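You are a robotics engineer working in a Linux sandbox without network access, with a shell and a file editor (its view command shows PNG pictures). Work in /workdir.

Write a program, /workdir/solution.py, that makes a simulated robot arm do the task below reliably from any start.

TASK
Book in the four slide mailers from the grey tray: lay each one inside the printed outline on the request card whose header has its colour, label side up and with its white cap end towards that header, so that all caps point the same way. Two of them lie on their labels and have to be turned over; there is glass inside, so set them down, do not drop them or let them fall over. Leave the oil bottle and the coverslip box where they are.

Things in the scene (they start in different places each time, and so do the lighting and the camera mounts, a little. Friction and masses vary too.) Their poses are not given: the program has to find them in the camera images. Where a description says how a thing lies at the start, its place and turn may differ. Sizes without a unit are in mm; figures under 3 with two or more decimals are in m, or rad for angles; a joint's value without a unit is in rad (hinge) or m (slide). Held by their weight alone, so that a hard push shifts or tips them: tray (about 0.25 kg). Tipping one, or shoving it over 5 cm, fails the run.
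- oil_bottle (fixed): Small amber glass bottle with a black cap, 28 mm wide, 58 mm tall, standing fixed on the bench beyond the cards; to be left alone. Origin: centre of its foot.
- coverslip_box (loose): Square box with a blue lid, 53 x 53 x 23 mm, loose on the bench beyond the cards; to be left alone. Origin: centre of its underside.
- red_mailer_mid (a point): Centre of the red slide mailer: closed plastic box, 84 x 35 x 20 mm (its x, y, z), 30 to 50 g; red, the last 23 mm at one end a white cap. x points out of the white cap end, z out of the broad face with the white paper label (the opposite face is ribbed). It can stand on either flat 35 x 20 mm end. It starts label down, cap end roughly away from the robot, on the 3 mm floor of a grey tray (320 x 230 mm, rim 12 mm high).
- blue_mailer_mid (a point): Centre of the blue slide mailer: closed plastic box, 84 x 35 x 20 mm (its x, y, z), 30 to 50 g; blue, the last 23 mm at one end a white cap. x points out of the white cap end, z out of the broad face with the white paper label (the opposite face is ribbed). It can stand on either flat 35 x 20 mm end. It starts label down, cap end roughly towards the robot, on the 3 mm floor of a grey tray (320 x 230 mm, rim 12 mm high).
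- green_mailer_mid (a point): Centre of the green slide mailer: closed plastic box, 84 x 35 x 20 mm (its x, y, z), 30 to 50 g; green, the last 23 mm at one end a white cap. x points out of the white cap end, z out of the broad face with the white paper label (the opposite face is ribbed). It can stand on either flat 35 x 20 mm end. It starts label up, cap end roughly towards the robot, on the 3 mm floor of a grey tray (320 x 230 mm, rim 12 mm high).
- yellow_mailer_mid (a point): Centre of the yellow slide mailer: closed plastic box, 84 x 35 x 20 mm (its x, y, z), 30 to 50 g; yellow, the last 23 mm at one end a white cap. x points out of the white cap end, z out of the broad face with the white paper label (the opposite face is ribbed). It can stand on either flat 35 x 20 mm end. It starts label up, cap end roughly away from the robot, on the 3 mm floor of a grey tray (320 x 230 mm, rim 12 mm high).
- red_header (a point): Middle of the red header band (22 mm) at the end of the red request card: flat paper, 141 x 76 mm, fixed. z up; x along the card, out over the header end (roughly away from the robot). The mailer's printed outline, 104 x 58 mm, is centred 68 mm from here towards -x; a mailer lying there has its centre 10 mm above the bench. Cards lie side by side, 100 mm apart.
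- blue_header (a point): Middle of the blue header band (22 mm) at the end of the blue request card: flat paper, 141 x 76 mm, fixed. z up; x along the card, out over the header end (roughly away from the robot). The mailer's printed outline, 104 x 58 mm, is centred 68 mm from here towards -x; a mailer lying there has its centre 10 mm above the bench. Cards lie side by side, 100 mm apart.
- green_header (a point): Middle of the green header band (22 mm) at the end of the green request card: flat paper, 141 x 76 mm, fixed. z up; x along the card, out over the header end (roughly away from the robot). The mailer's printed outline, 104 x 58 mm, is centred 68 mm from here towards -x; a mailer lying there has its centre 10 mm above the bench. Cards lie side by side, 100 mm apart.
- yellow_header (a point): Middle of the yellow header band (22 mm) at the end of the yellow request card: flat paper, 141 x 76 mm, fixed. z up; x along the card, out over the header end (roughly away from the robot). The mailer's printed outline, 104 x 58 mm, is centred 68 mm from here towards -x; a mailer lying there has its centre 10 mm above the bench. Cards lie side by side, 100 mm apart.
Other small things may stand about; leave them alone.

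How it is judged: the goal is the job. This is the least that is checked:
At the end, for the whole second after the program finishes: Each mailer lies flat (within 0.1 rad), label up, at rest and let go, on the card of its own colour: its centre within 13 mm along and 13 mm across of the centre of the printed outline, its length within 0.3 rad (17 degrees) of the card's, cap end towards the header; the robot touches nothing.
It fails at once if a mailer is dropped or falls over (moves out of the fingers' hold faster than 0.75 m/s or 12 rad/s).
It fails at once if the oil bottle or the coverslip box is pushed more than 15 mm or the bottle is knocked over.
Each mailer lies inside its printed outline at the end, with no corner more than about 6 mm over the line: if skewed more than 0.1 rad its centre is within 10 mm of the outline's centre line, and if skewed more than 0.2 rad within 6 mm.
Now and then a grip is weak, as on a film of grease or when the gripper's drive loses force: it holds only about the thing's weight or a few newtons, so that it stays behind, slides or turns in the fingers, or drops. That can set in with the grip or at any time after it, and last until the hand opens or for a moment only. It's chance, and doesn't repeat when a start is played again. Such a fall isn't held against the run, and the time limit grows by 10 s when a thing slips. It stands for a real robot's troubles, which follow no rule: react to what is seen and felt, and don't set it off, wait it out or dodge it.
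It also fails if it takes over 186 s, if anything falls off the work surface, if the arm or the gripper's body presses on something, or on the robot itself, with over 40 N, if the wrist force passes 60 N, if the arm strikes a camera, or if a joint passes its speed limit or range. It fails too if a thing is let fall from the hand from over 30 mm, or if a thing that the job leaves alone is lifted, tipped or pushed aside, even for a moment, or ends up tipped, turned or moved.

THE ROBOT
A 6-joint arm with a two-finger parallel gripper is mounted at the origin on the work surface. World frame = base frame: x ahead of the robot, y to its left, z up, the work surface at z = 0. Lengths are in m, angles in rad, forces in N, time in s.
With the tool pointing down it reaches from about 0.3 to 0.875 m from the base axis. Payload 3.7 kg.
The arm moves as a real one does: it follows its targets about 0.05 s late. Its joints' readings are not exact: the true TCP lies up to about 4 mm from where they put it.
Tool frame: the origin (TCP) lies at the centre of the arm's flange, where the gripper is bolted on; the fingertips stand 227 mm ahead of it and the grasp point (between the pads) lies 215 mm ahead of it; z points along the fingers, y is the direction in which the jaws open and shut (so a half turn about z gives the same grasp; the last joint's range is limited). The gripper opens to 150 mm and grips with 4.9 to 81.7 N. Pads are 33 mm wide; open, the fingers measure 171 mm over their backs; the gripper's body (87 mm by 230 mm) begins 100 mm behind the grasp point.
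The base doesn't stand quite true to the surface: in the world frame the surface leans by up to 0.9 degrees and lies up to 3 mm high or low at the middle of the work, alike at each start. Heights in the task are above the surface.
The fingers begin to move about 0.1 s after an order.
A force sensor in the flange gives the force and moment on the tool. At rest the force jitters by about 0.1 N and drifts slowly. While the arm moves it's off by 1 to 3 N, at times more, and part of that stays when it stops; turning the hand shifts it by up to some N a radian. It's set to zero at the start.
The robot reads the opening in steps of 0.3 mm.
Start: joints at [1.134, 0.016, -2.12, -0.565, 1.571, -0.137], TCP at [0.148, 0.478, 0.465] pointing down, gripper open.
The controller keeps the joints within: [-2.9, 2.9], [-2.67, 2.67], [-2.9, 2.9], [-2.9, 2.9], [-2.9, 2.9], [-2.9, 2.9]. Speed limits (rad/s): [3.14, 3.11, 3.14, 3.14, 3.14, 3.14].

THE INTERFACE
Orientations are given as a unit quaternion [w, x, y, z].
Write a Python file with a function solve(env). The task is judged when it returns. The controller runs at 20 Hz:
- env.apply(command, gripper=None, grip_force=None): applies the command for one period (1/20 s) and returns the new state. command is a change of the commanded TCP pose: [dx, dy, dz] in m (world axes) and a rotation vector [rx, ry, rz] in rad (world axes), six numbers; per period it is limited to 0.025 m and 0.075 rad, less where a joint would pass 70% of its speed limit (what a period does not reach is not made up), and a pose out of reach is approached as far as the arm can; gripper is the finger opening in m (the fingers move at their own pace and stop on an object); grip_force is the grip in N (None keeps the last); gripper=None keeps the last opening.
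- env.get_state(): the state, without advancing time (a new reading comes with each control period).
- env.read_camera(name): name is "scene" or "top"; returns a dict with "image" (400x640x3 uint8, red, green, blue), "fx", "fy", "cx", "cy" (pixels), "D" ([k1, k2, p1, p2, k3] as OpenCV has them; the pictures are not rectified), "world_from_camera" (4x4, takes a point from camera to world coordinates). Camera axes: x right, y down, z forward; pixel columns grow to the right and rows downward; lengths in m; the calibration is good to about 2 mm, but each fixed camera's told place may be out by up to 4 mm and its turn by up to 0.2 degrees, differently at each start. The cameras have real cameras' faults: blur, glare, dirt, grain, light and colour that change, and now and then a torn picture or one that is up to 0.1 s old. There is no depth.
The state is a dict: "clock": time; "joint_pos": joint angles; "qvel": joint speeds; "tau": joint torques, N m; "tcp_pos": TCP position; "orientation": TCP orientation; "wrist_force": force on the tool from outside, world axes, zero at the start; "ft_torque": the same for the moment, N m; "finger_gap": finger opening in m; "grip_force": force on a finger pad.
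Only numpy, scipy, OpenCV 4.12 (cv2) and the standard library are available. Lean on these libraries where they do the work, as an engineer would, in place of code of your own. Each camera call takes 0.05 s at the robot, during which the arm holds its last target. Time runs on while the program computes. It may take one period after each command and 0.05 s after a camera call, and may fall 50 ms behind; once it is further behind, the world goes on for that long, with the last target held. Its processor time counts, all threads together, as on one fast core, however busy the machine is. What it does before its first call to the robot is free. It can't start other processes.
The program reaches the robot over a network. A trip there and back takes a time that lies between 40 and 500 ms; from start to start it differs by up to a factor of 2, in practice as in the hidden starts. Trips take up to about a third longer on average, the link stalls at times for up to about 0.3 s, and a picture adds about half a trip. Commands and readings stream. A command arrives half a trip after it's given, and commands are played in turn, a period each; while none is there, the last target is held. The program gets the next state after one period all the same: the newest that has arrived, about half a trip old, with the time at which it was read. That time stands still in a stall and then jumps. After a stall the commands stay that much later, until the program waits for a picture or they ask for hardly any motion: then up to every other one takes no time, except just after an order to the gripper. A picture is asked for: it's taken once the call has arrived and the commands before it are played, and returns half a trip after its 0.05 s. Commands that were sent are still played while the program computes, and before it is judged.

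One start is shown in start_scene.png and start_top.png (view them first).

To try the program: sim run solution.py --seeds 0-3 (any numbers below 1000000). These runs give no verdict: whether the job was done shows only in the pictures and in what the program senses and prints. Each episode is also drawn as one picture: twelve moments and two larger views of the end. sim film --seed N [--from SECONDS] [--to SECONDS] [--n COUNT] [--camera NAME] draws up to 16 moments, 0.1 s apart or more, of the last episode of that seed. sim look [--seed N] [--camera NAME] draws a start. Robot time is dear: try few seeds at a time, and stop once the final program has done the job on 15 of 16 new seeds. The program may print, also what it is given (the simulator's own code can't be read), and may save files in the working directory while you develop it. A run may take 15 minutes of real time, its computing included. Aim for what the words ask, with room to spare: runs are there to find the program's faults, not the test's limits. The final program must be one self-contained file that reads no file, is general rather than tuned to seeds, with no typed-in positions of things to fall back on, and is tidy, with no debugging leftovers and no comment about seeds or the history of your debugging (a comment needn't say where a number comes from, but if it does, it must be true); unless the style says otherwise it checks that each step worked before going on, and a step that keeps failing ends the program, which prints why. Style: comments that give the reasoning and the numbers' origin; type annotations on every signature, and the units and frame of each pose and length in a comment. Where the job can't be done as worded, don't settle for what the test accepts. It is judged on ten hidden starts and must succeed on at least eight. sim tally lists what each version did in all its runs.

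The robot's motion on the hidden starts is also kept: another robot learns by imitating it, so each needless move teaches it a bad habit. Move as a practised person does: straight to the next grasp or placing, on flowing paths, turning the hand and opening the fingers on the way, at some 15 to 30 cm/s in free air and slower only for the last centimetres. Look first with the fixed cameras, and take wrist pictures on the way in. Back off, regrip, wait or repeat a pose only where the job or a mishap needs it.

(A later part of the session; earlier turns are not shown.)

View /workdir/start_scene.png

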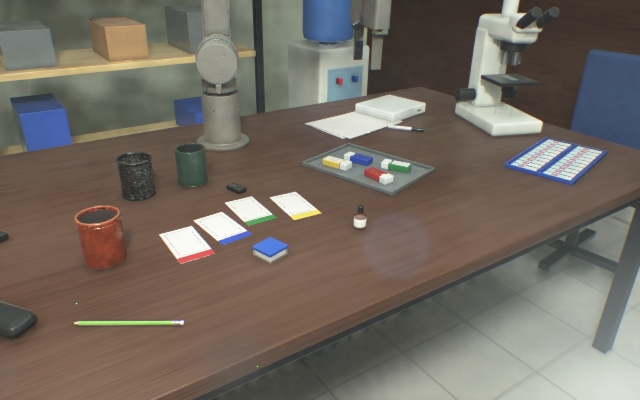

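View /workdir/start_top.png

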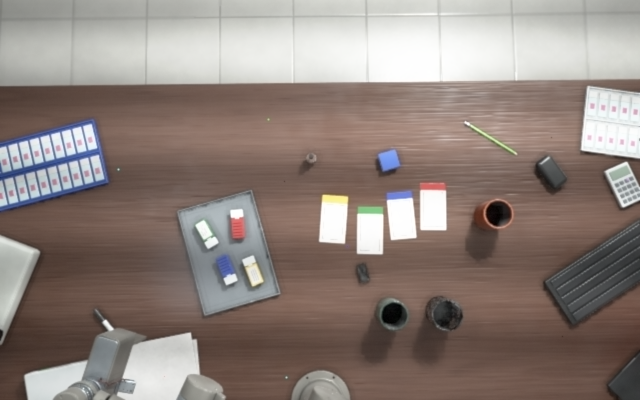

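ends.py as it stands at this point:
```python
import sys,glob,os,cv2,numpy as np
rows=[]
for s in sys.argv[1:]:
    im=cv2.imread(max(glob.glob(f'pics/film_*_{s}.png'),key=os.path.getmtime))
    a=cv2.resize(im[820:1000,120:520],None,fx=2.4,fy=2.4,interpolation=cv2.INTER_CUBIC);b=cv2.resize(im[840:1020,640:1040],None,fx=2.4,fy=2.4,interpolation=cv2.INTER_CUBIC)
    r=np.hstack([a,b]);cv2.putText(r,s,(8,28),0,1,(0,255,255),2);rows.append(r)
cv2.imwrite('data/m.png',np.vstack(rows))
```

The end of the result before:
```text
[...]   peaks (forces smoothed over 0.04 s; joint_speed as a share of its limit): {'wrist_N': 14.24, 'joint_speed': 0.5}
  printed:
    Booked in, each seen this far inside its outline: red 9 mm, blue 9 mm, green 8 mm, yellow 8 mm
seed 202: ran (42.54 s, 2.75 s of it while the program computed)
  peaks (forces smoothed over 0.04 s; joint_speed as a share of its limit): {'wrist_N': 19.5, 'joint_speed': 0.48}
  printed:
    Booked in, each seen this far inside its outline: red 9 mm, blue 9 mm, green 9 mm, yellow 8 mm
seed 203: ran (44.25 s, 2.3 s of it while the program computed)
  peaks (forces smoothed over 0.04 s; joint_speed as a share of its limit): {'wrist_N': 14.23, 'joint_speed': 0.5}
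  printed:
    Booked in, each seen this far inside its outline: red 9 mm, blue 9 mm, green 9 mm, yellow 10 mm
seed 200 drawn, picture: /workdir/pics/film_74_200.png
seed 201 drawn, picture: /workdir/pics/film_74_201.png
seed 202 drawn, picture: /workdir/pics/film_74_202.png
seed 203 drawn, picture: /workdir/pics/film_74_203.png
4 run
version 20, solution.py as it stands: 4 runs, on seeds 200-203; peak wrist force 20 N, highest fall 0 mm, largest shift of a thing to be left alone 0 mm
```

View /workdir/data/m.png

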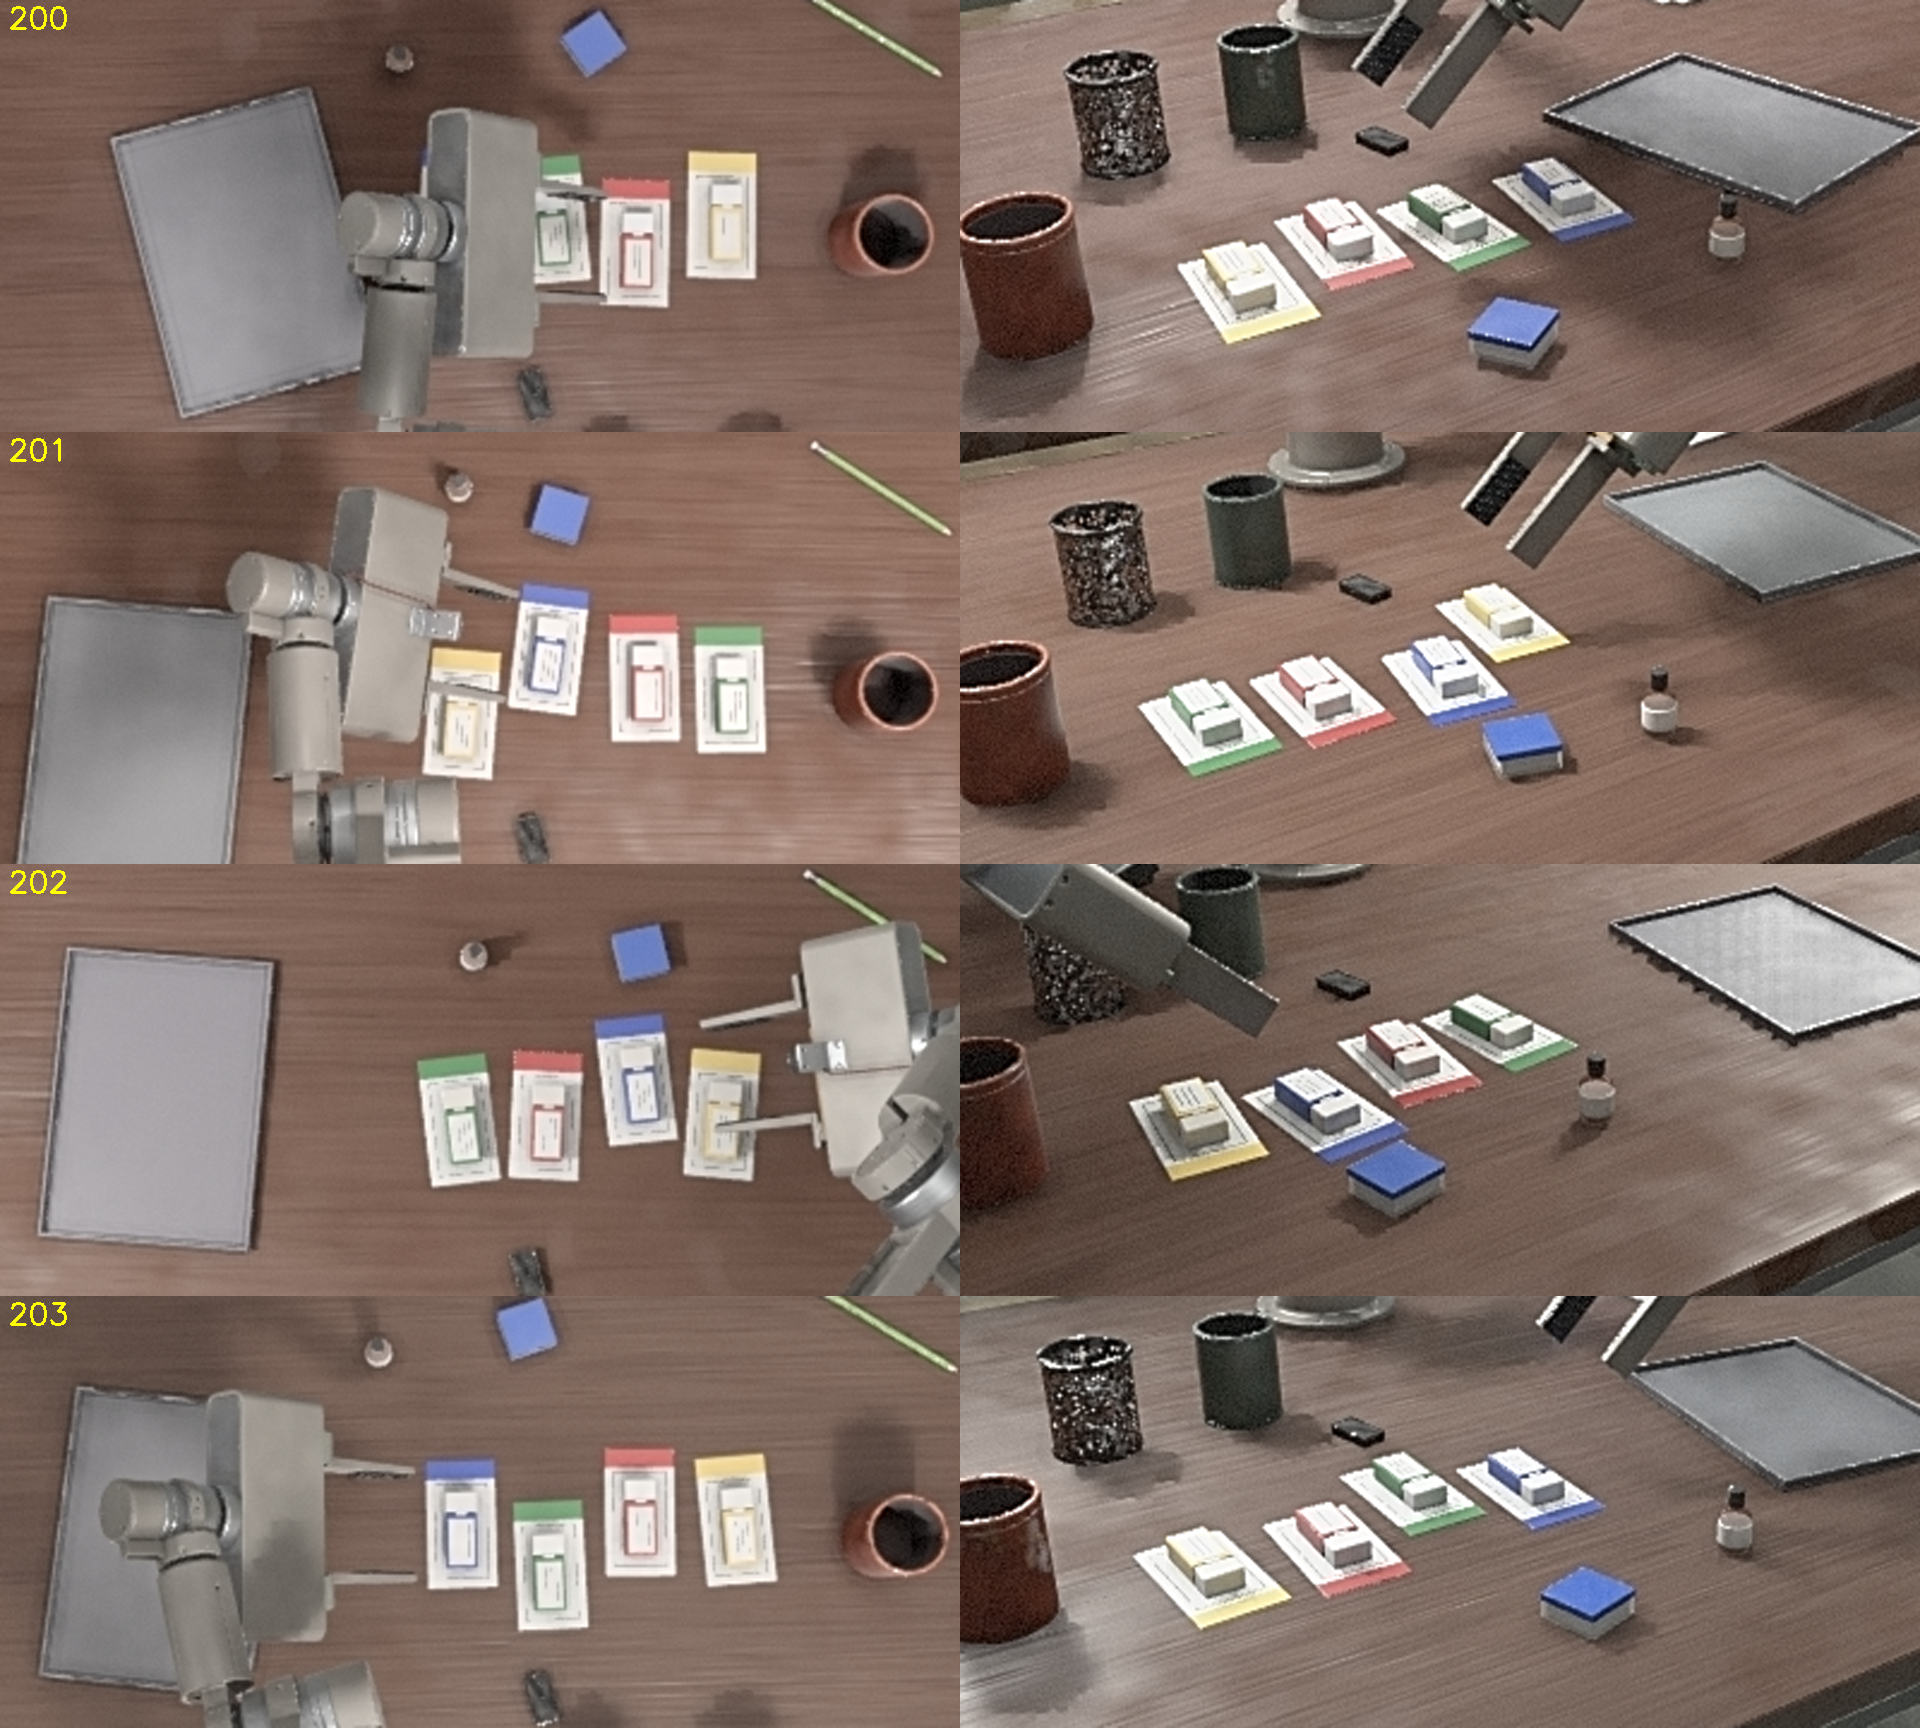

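```bash
cd /workdir; sim run solution.py --seeds 204-207; python ends.py 204 205 206 207; sim tally | tail -1
```

View /workdir/data/m.png

```text
seed 204: ran (42.92 s, 2.65 s of it while the program computed)
  peaks (forces smoothed over 0.04 s; joint_speed as a share of its limit): {'wrist_N': 25.73, 'joint_speed': 0.52}
  printed:
    Booked in, each seen this far inside its outline: red 8 mm, blue 9 mm, green 7 mm, yellow 8 mm
seed 205: ran (50.39 s, 3.62 s of it while the program computed)
  peaks (forces smoothed over 0.04 s; joint_speed as a share of its limit): {'wrist_N': 12.99, 'joint_speed': 0.49}
  printed:
    blue mailer: it slipped from the fingers; looking for it
    Booked in, each seen this far inside its outline: red 10 mm, green 9 mm, yellow 9 mm, blue 9 mm
seed 206: ran (43.61 s, 1.91 s of it while the program computed)
  peaks (forces smoothed over 0.04 s; joint_speed as a share of its limit): {'wrist_N': 14.65, 'joint_speed': 0.53}
  printed:
    Booked in, each seen this far inside its outline: red 10 mm, blue 10 mm, green 10 mm, yellow 9 mm
seed 207: ran (42.03 s, 2.18 s of it while the program computed)
  peaks (forces smoothed over 0.04 s; joint_speed as a share of its limit): {'wrist_N': 13.48, 'joint_speed': 0.53}
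  printed:
    Booked in, each seen this far inside its outline: red 7 mm, blue 9 mm, green 10 mm, yellow 9 mm
seed 204 drawn, picture: /workdir/pics/film_78_204.png
seed 205 drawn, picture: /workdir/pics/film_78_205.png
seed 206 drawn, picture: /workdir/pics/film_78_206.png
seed 207 drawn, picture: /workdir/pics/film_78_207.png
4 run
version 20, solution.py as it stands: 8 runs, on seeds 200-207; peak wrist force 26 N, highest fall 0 mm, largest shift of a thing to be left alone 0 mm
```

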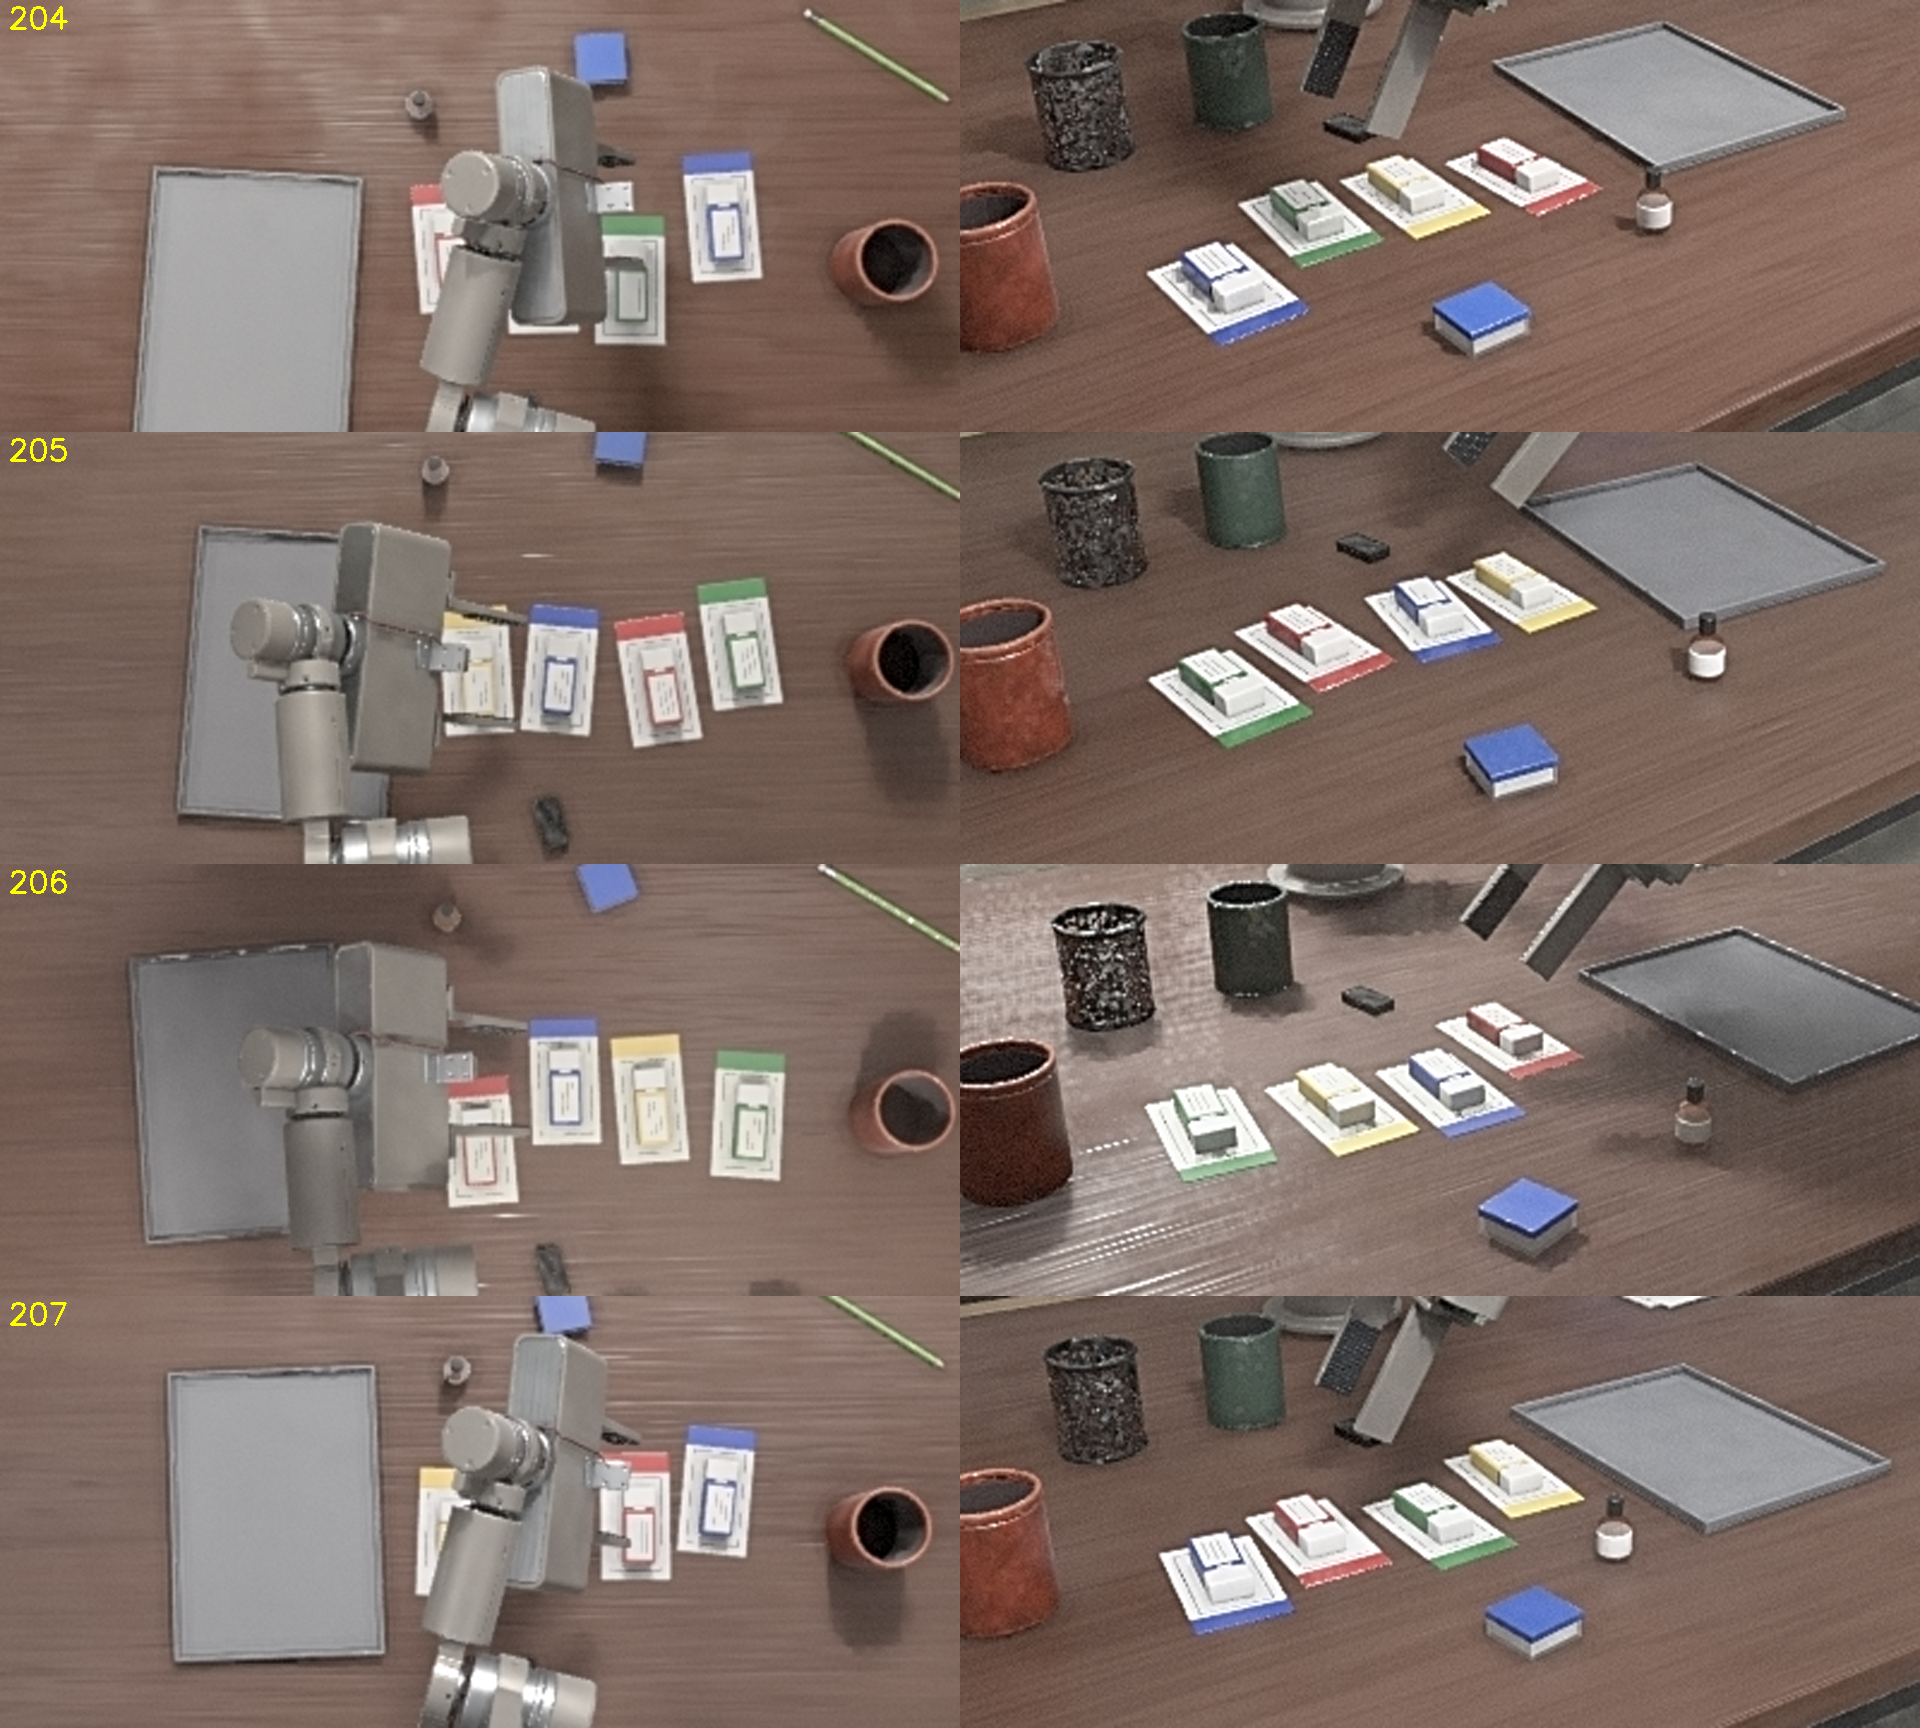

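```bash
cd /workdir; sim run solution.py --seeds 208-211; python ends.py 208 209 210 211; sim tally | tail -1
```

View /workdir/data/m.png

```text
seed 208: ran (45.33 s, 3.07 s of it while the program computed)
  peaks (forces smoothed over 0.04 s; joint_speed as a share of its limit): {'wrist_N': 19.63, 'joint_speed': 0.52}
  printed:
    Booked in, each seen this far inside its outline: red 9 mm, blue 9 mm, green 8 mm, yellow 8 mm
seed 209: ran (41.41 s, 2.5 s of it while the program computed)
  peaks (forces smoothed over 0.04 s; joint_speed as a share of its limit): {'wrist_N': 10.86, 'joint_speed': 0.48}
  printed:
    Booked in, each seen this far inside its outline: red 9 mm, blue 9 mm, green 9 mm, yellow 7 mm
seed 210: ran (40.91 s, 2.33 s of it while the program computed)
  peaks (forces smoothed over 0.04 s; joint_speed as a share of its limit): {'wrist_N': 11.36, 'joint_speed': 0.49}
  printed:
    Booked in, each seen this far inside its outline: red 10 mm, blue 10 mm, green 10 mm, yellow 7 mm
seed 211: ran (43.12 s, 2.75 s of it while the program computed)
  peaks (forces smoothed over 0.04 s; joint_speed as a share of its limit): {'wrist_N': 13.5, 'joint_speed': 0.5}
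  printed:
    Booked in, each seen this far inside its outline: red 8 mm, blue 9 mm, green 3 mm, yellow 7 mm
seed 208 drawn, picture: /workdir/pics/film_82_208.png
seed 209 drawn, picture: /workdir/pics/film_82_209.png
seed 210 drawn, picture: /workdir/pics/film_82_210.png
seed 211 drawn, picture: /workdir/pics/film_82_211.png
4 run
version 20, solution.py as it stands: 12 runs, on seeds 200-211; peak wrist force 26 N, highest fall 0 mm, largest shift of a thing to be left alone 0 mm
```

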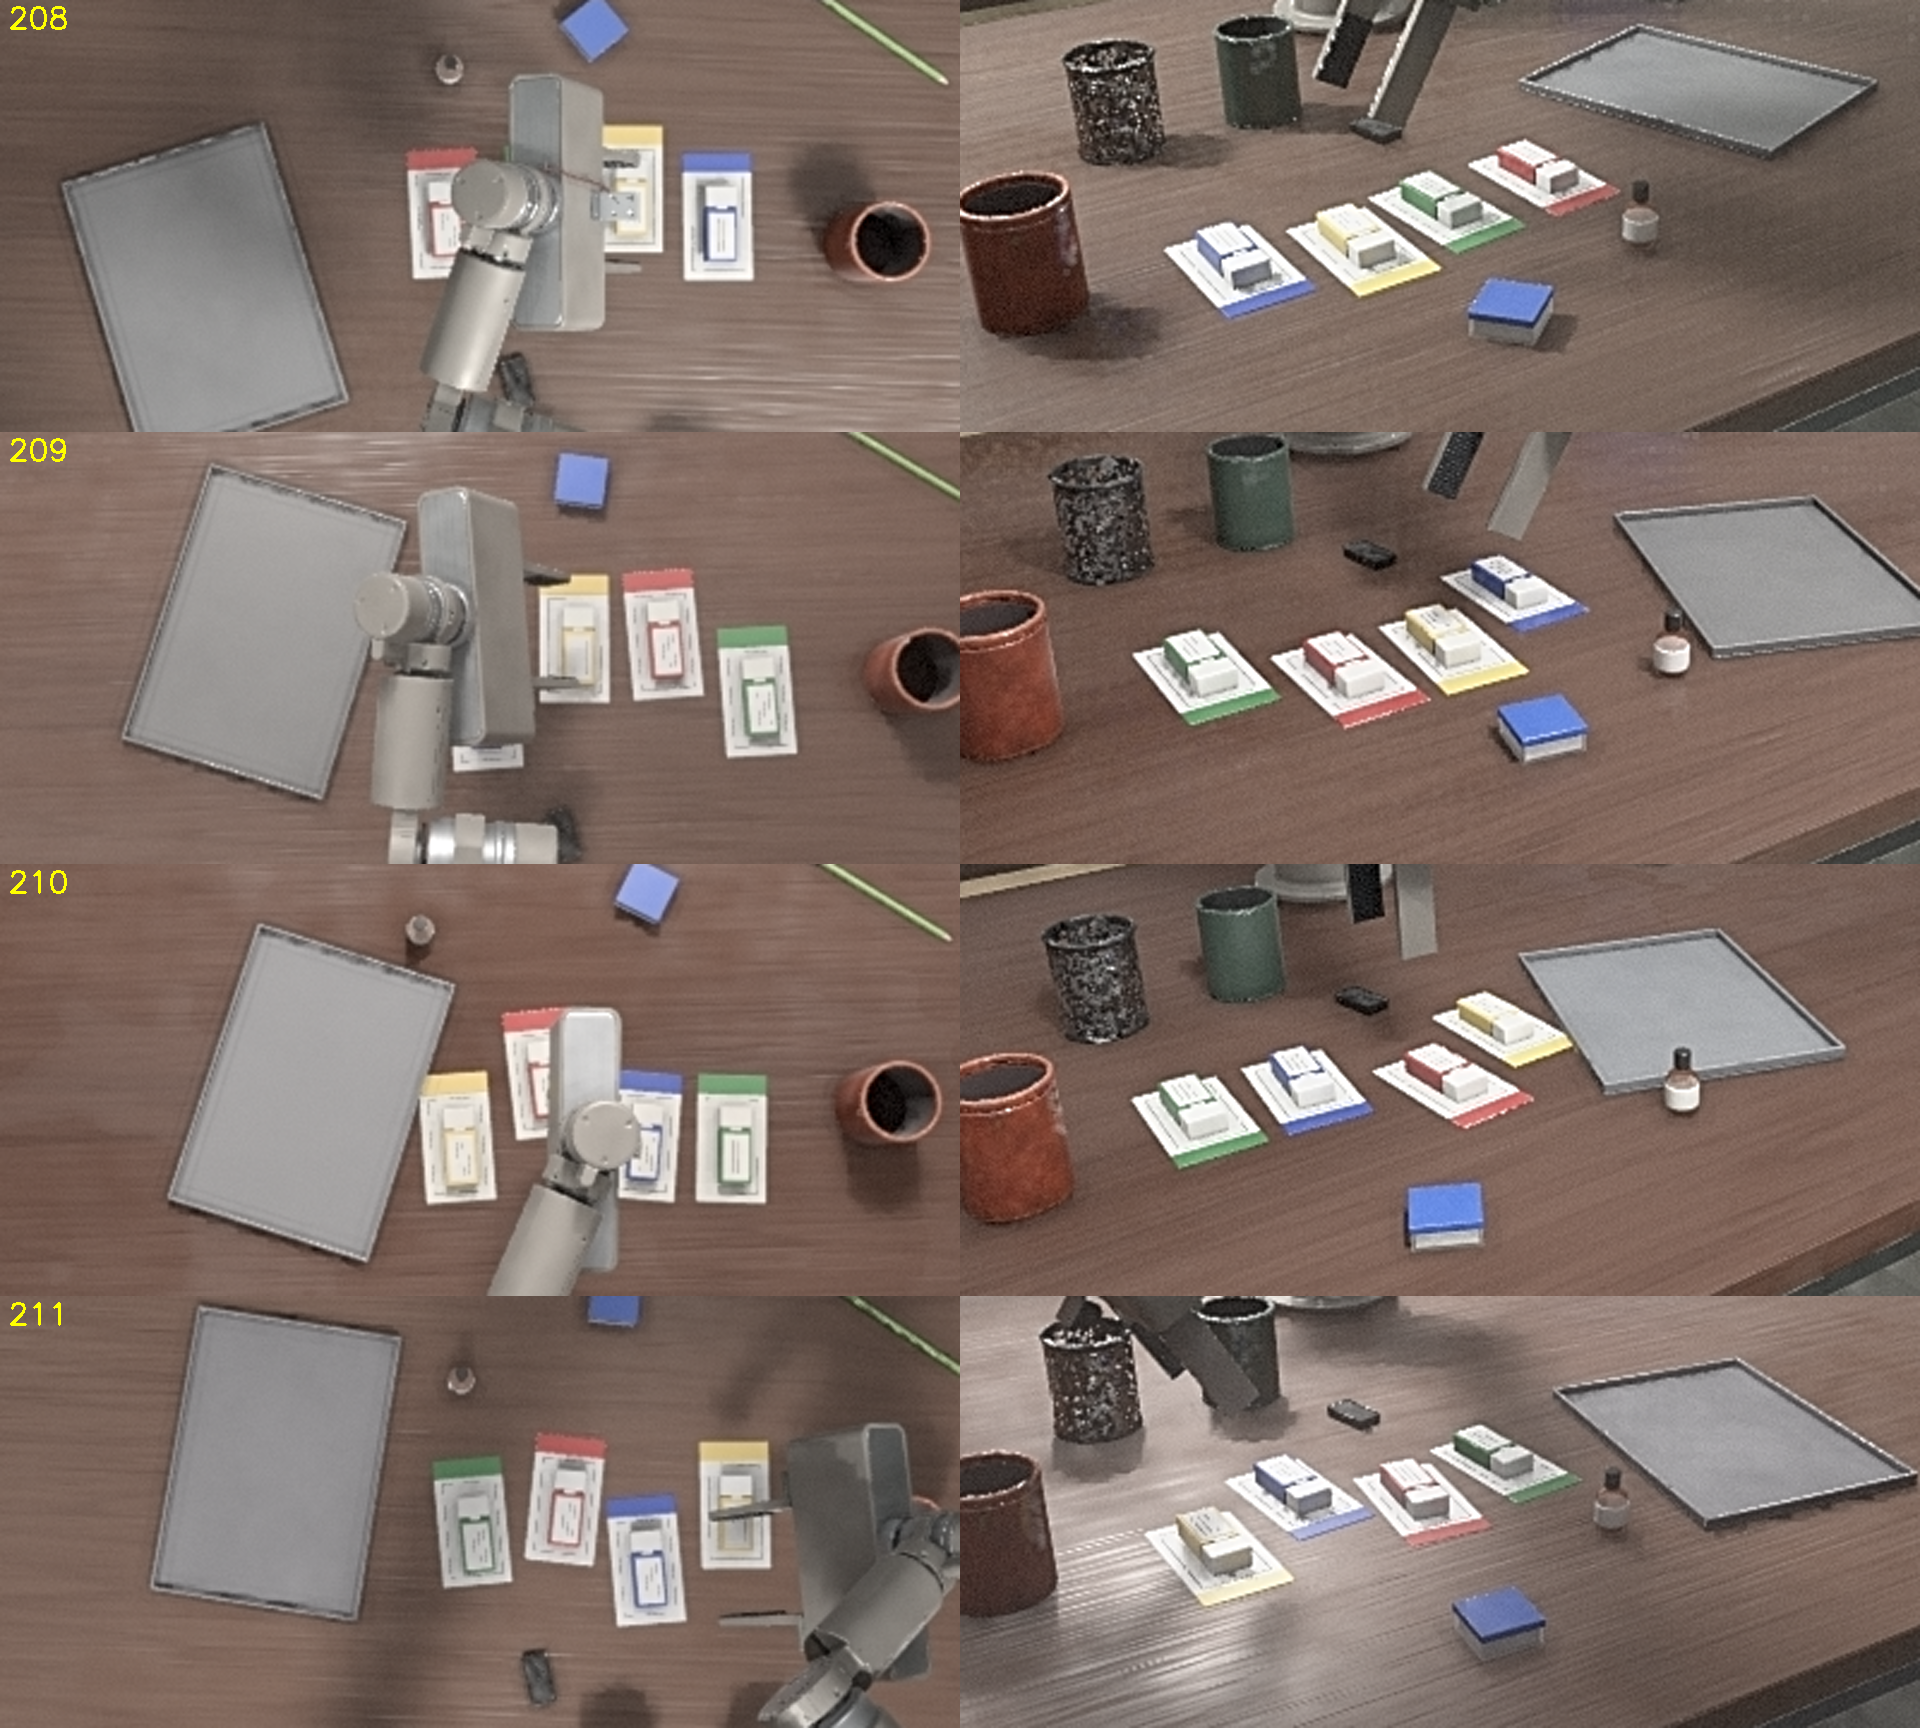

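```bash
cd /workdir; sim run solution.py --seeds 212-215; python ends.py 212 213 214 215; sim tally | tail -8; md5sum solution.py; wc -l solution.py
```

View /workdir/data/m.png

```text
seed 212: ran (42.56 s, 2.92 s of it while the program computed)
  peaks (forces smoothed over 0.04 s; joint_speed as a share of its limit): {'wrist_N': 13.66, 'joint_speed': 0.51}
  printed:
    Booked in, each seen this far inside its outline: red 9 mm, blue 10 mm, green 8 mm, yellow 10 mm
seed 213: ran (43.64 s, 3.01 s of it while the program computed)
  peaks (forces smoothed over 0.04 s; joint_speed as a share of its limit): {'wrist_N': 11.74, 'joint_speed': 0.49}
  printed:
    Booked in, each seen this far inside its outline: red 10 mm, blue 9 mm, green 8 mm, yellow 9 mm
seed 214: ran (50.34 s, 4.1 s of it while the program computed)
  peaks (forces smoothed over 0.04 s; joint_speed as a share of its limit): {'wrist_N': 18.07, 'joint_speed': 0.49}
  printed:
    green mailer: it slipped from the fingers; looking for it
    Booked in, each seen this far inside its outline: red 8 mm, blue 3 mm, yellow 8 mm, green 4 mm
seed 215: ran (43.13 s, 2.83 s of it while the program computed)
  peaks (forces smoothed over 0.04 s; joint_speed as a share of its limit): {'wrist_N': 13.76, 'joint_speed': 0.49}
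  printed:
    Booked in, each seen this far inside its outline: red 8 mm, blue 4 mm, green 9 mm, yellow 8 mm
seed 212 drawn, picture: /workdir/pics/film_86_212.png
seed 213 drawn, picture: /workdir/pics/film_86_213.png
seed 214 drawn, picture: /workdir/pics/film_86_214.png
seed 215 drawn, picture: /workdir/pics/film_86_215.png
4 run
version 13, dev.py: 1 runs, on seeds 19; peak wrist force 10 N, highest fall 0 mm, largest shift of a thing to be left alone 1 mm
version 14, f1.py: 1 runs, on seeds 12; peak wrist force 10 N, highest fall 0 mm, largest shift of a thing to be left alone 0 mm
version 15, dev.py: 1 runs, on seeds 19; peak wrist force 12 N, highest fall 1 mm, largest shift of a thing to be left alone 5 mm
version 16, f1.py: 1 runs, on seeds 12; peak wrist force 12 N, highest fall 1 mm, largest shift of a thing to be left alone 0 mm
version 17, solution.py: 4 runs, on seeds 100-103; peak wrist force 17 N, highest fall 0 mm, largest shift of a thing to be left alone 0 mm
version 18, solution.py: 8 runs, on seeds 104-111; peak wrist force 20 N, highest fall 0 mm, largest shift of a thing to be left alone 0 mm
version 19, dev.py: 1 runs, on seeds 111; peak wrist force 12 N, highest fall 0 mm, largest shift of a thing to be left alone 32 mm
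version 20, solution.py as it stands: 16 runs, on seeds 200-215; peak wrist force 26 N, highest fall 0 mm, largest shift of a thing to be left alone 1 mm
01746240d40596cbee9955094ef187b5  solution.py
1639 solution.py
```

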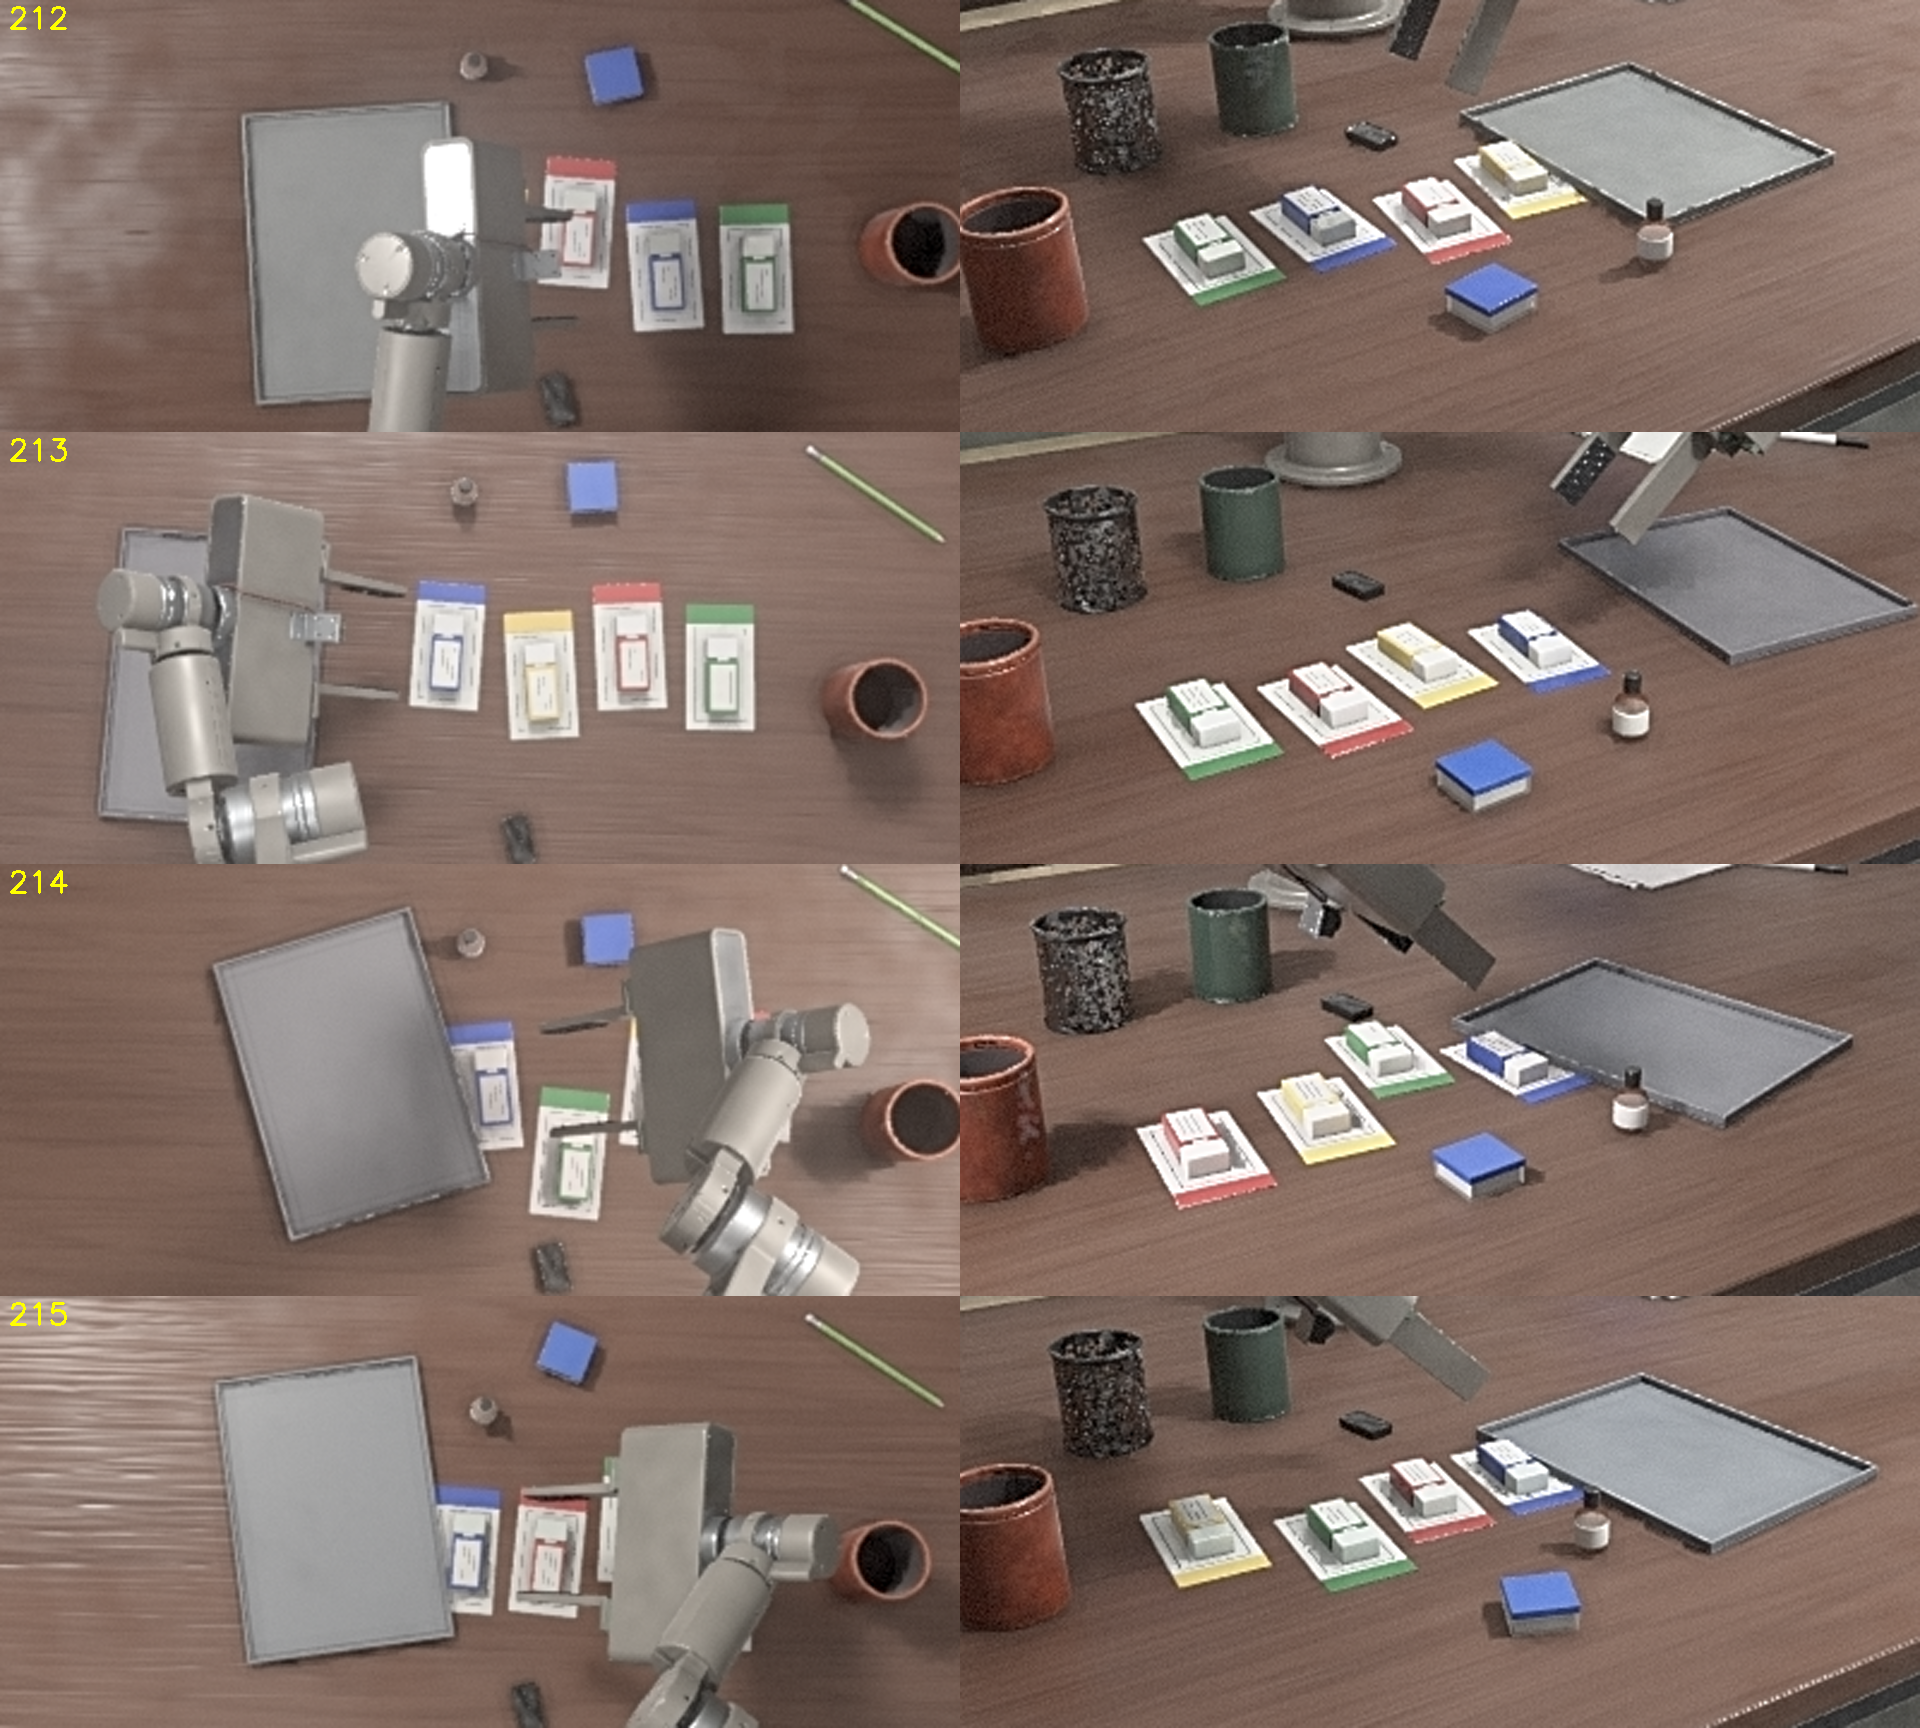

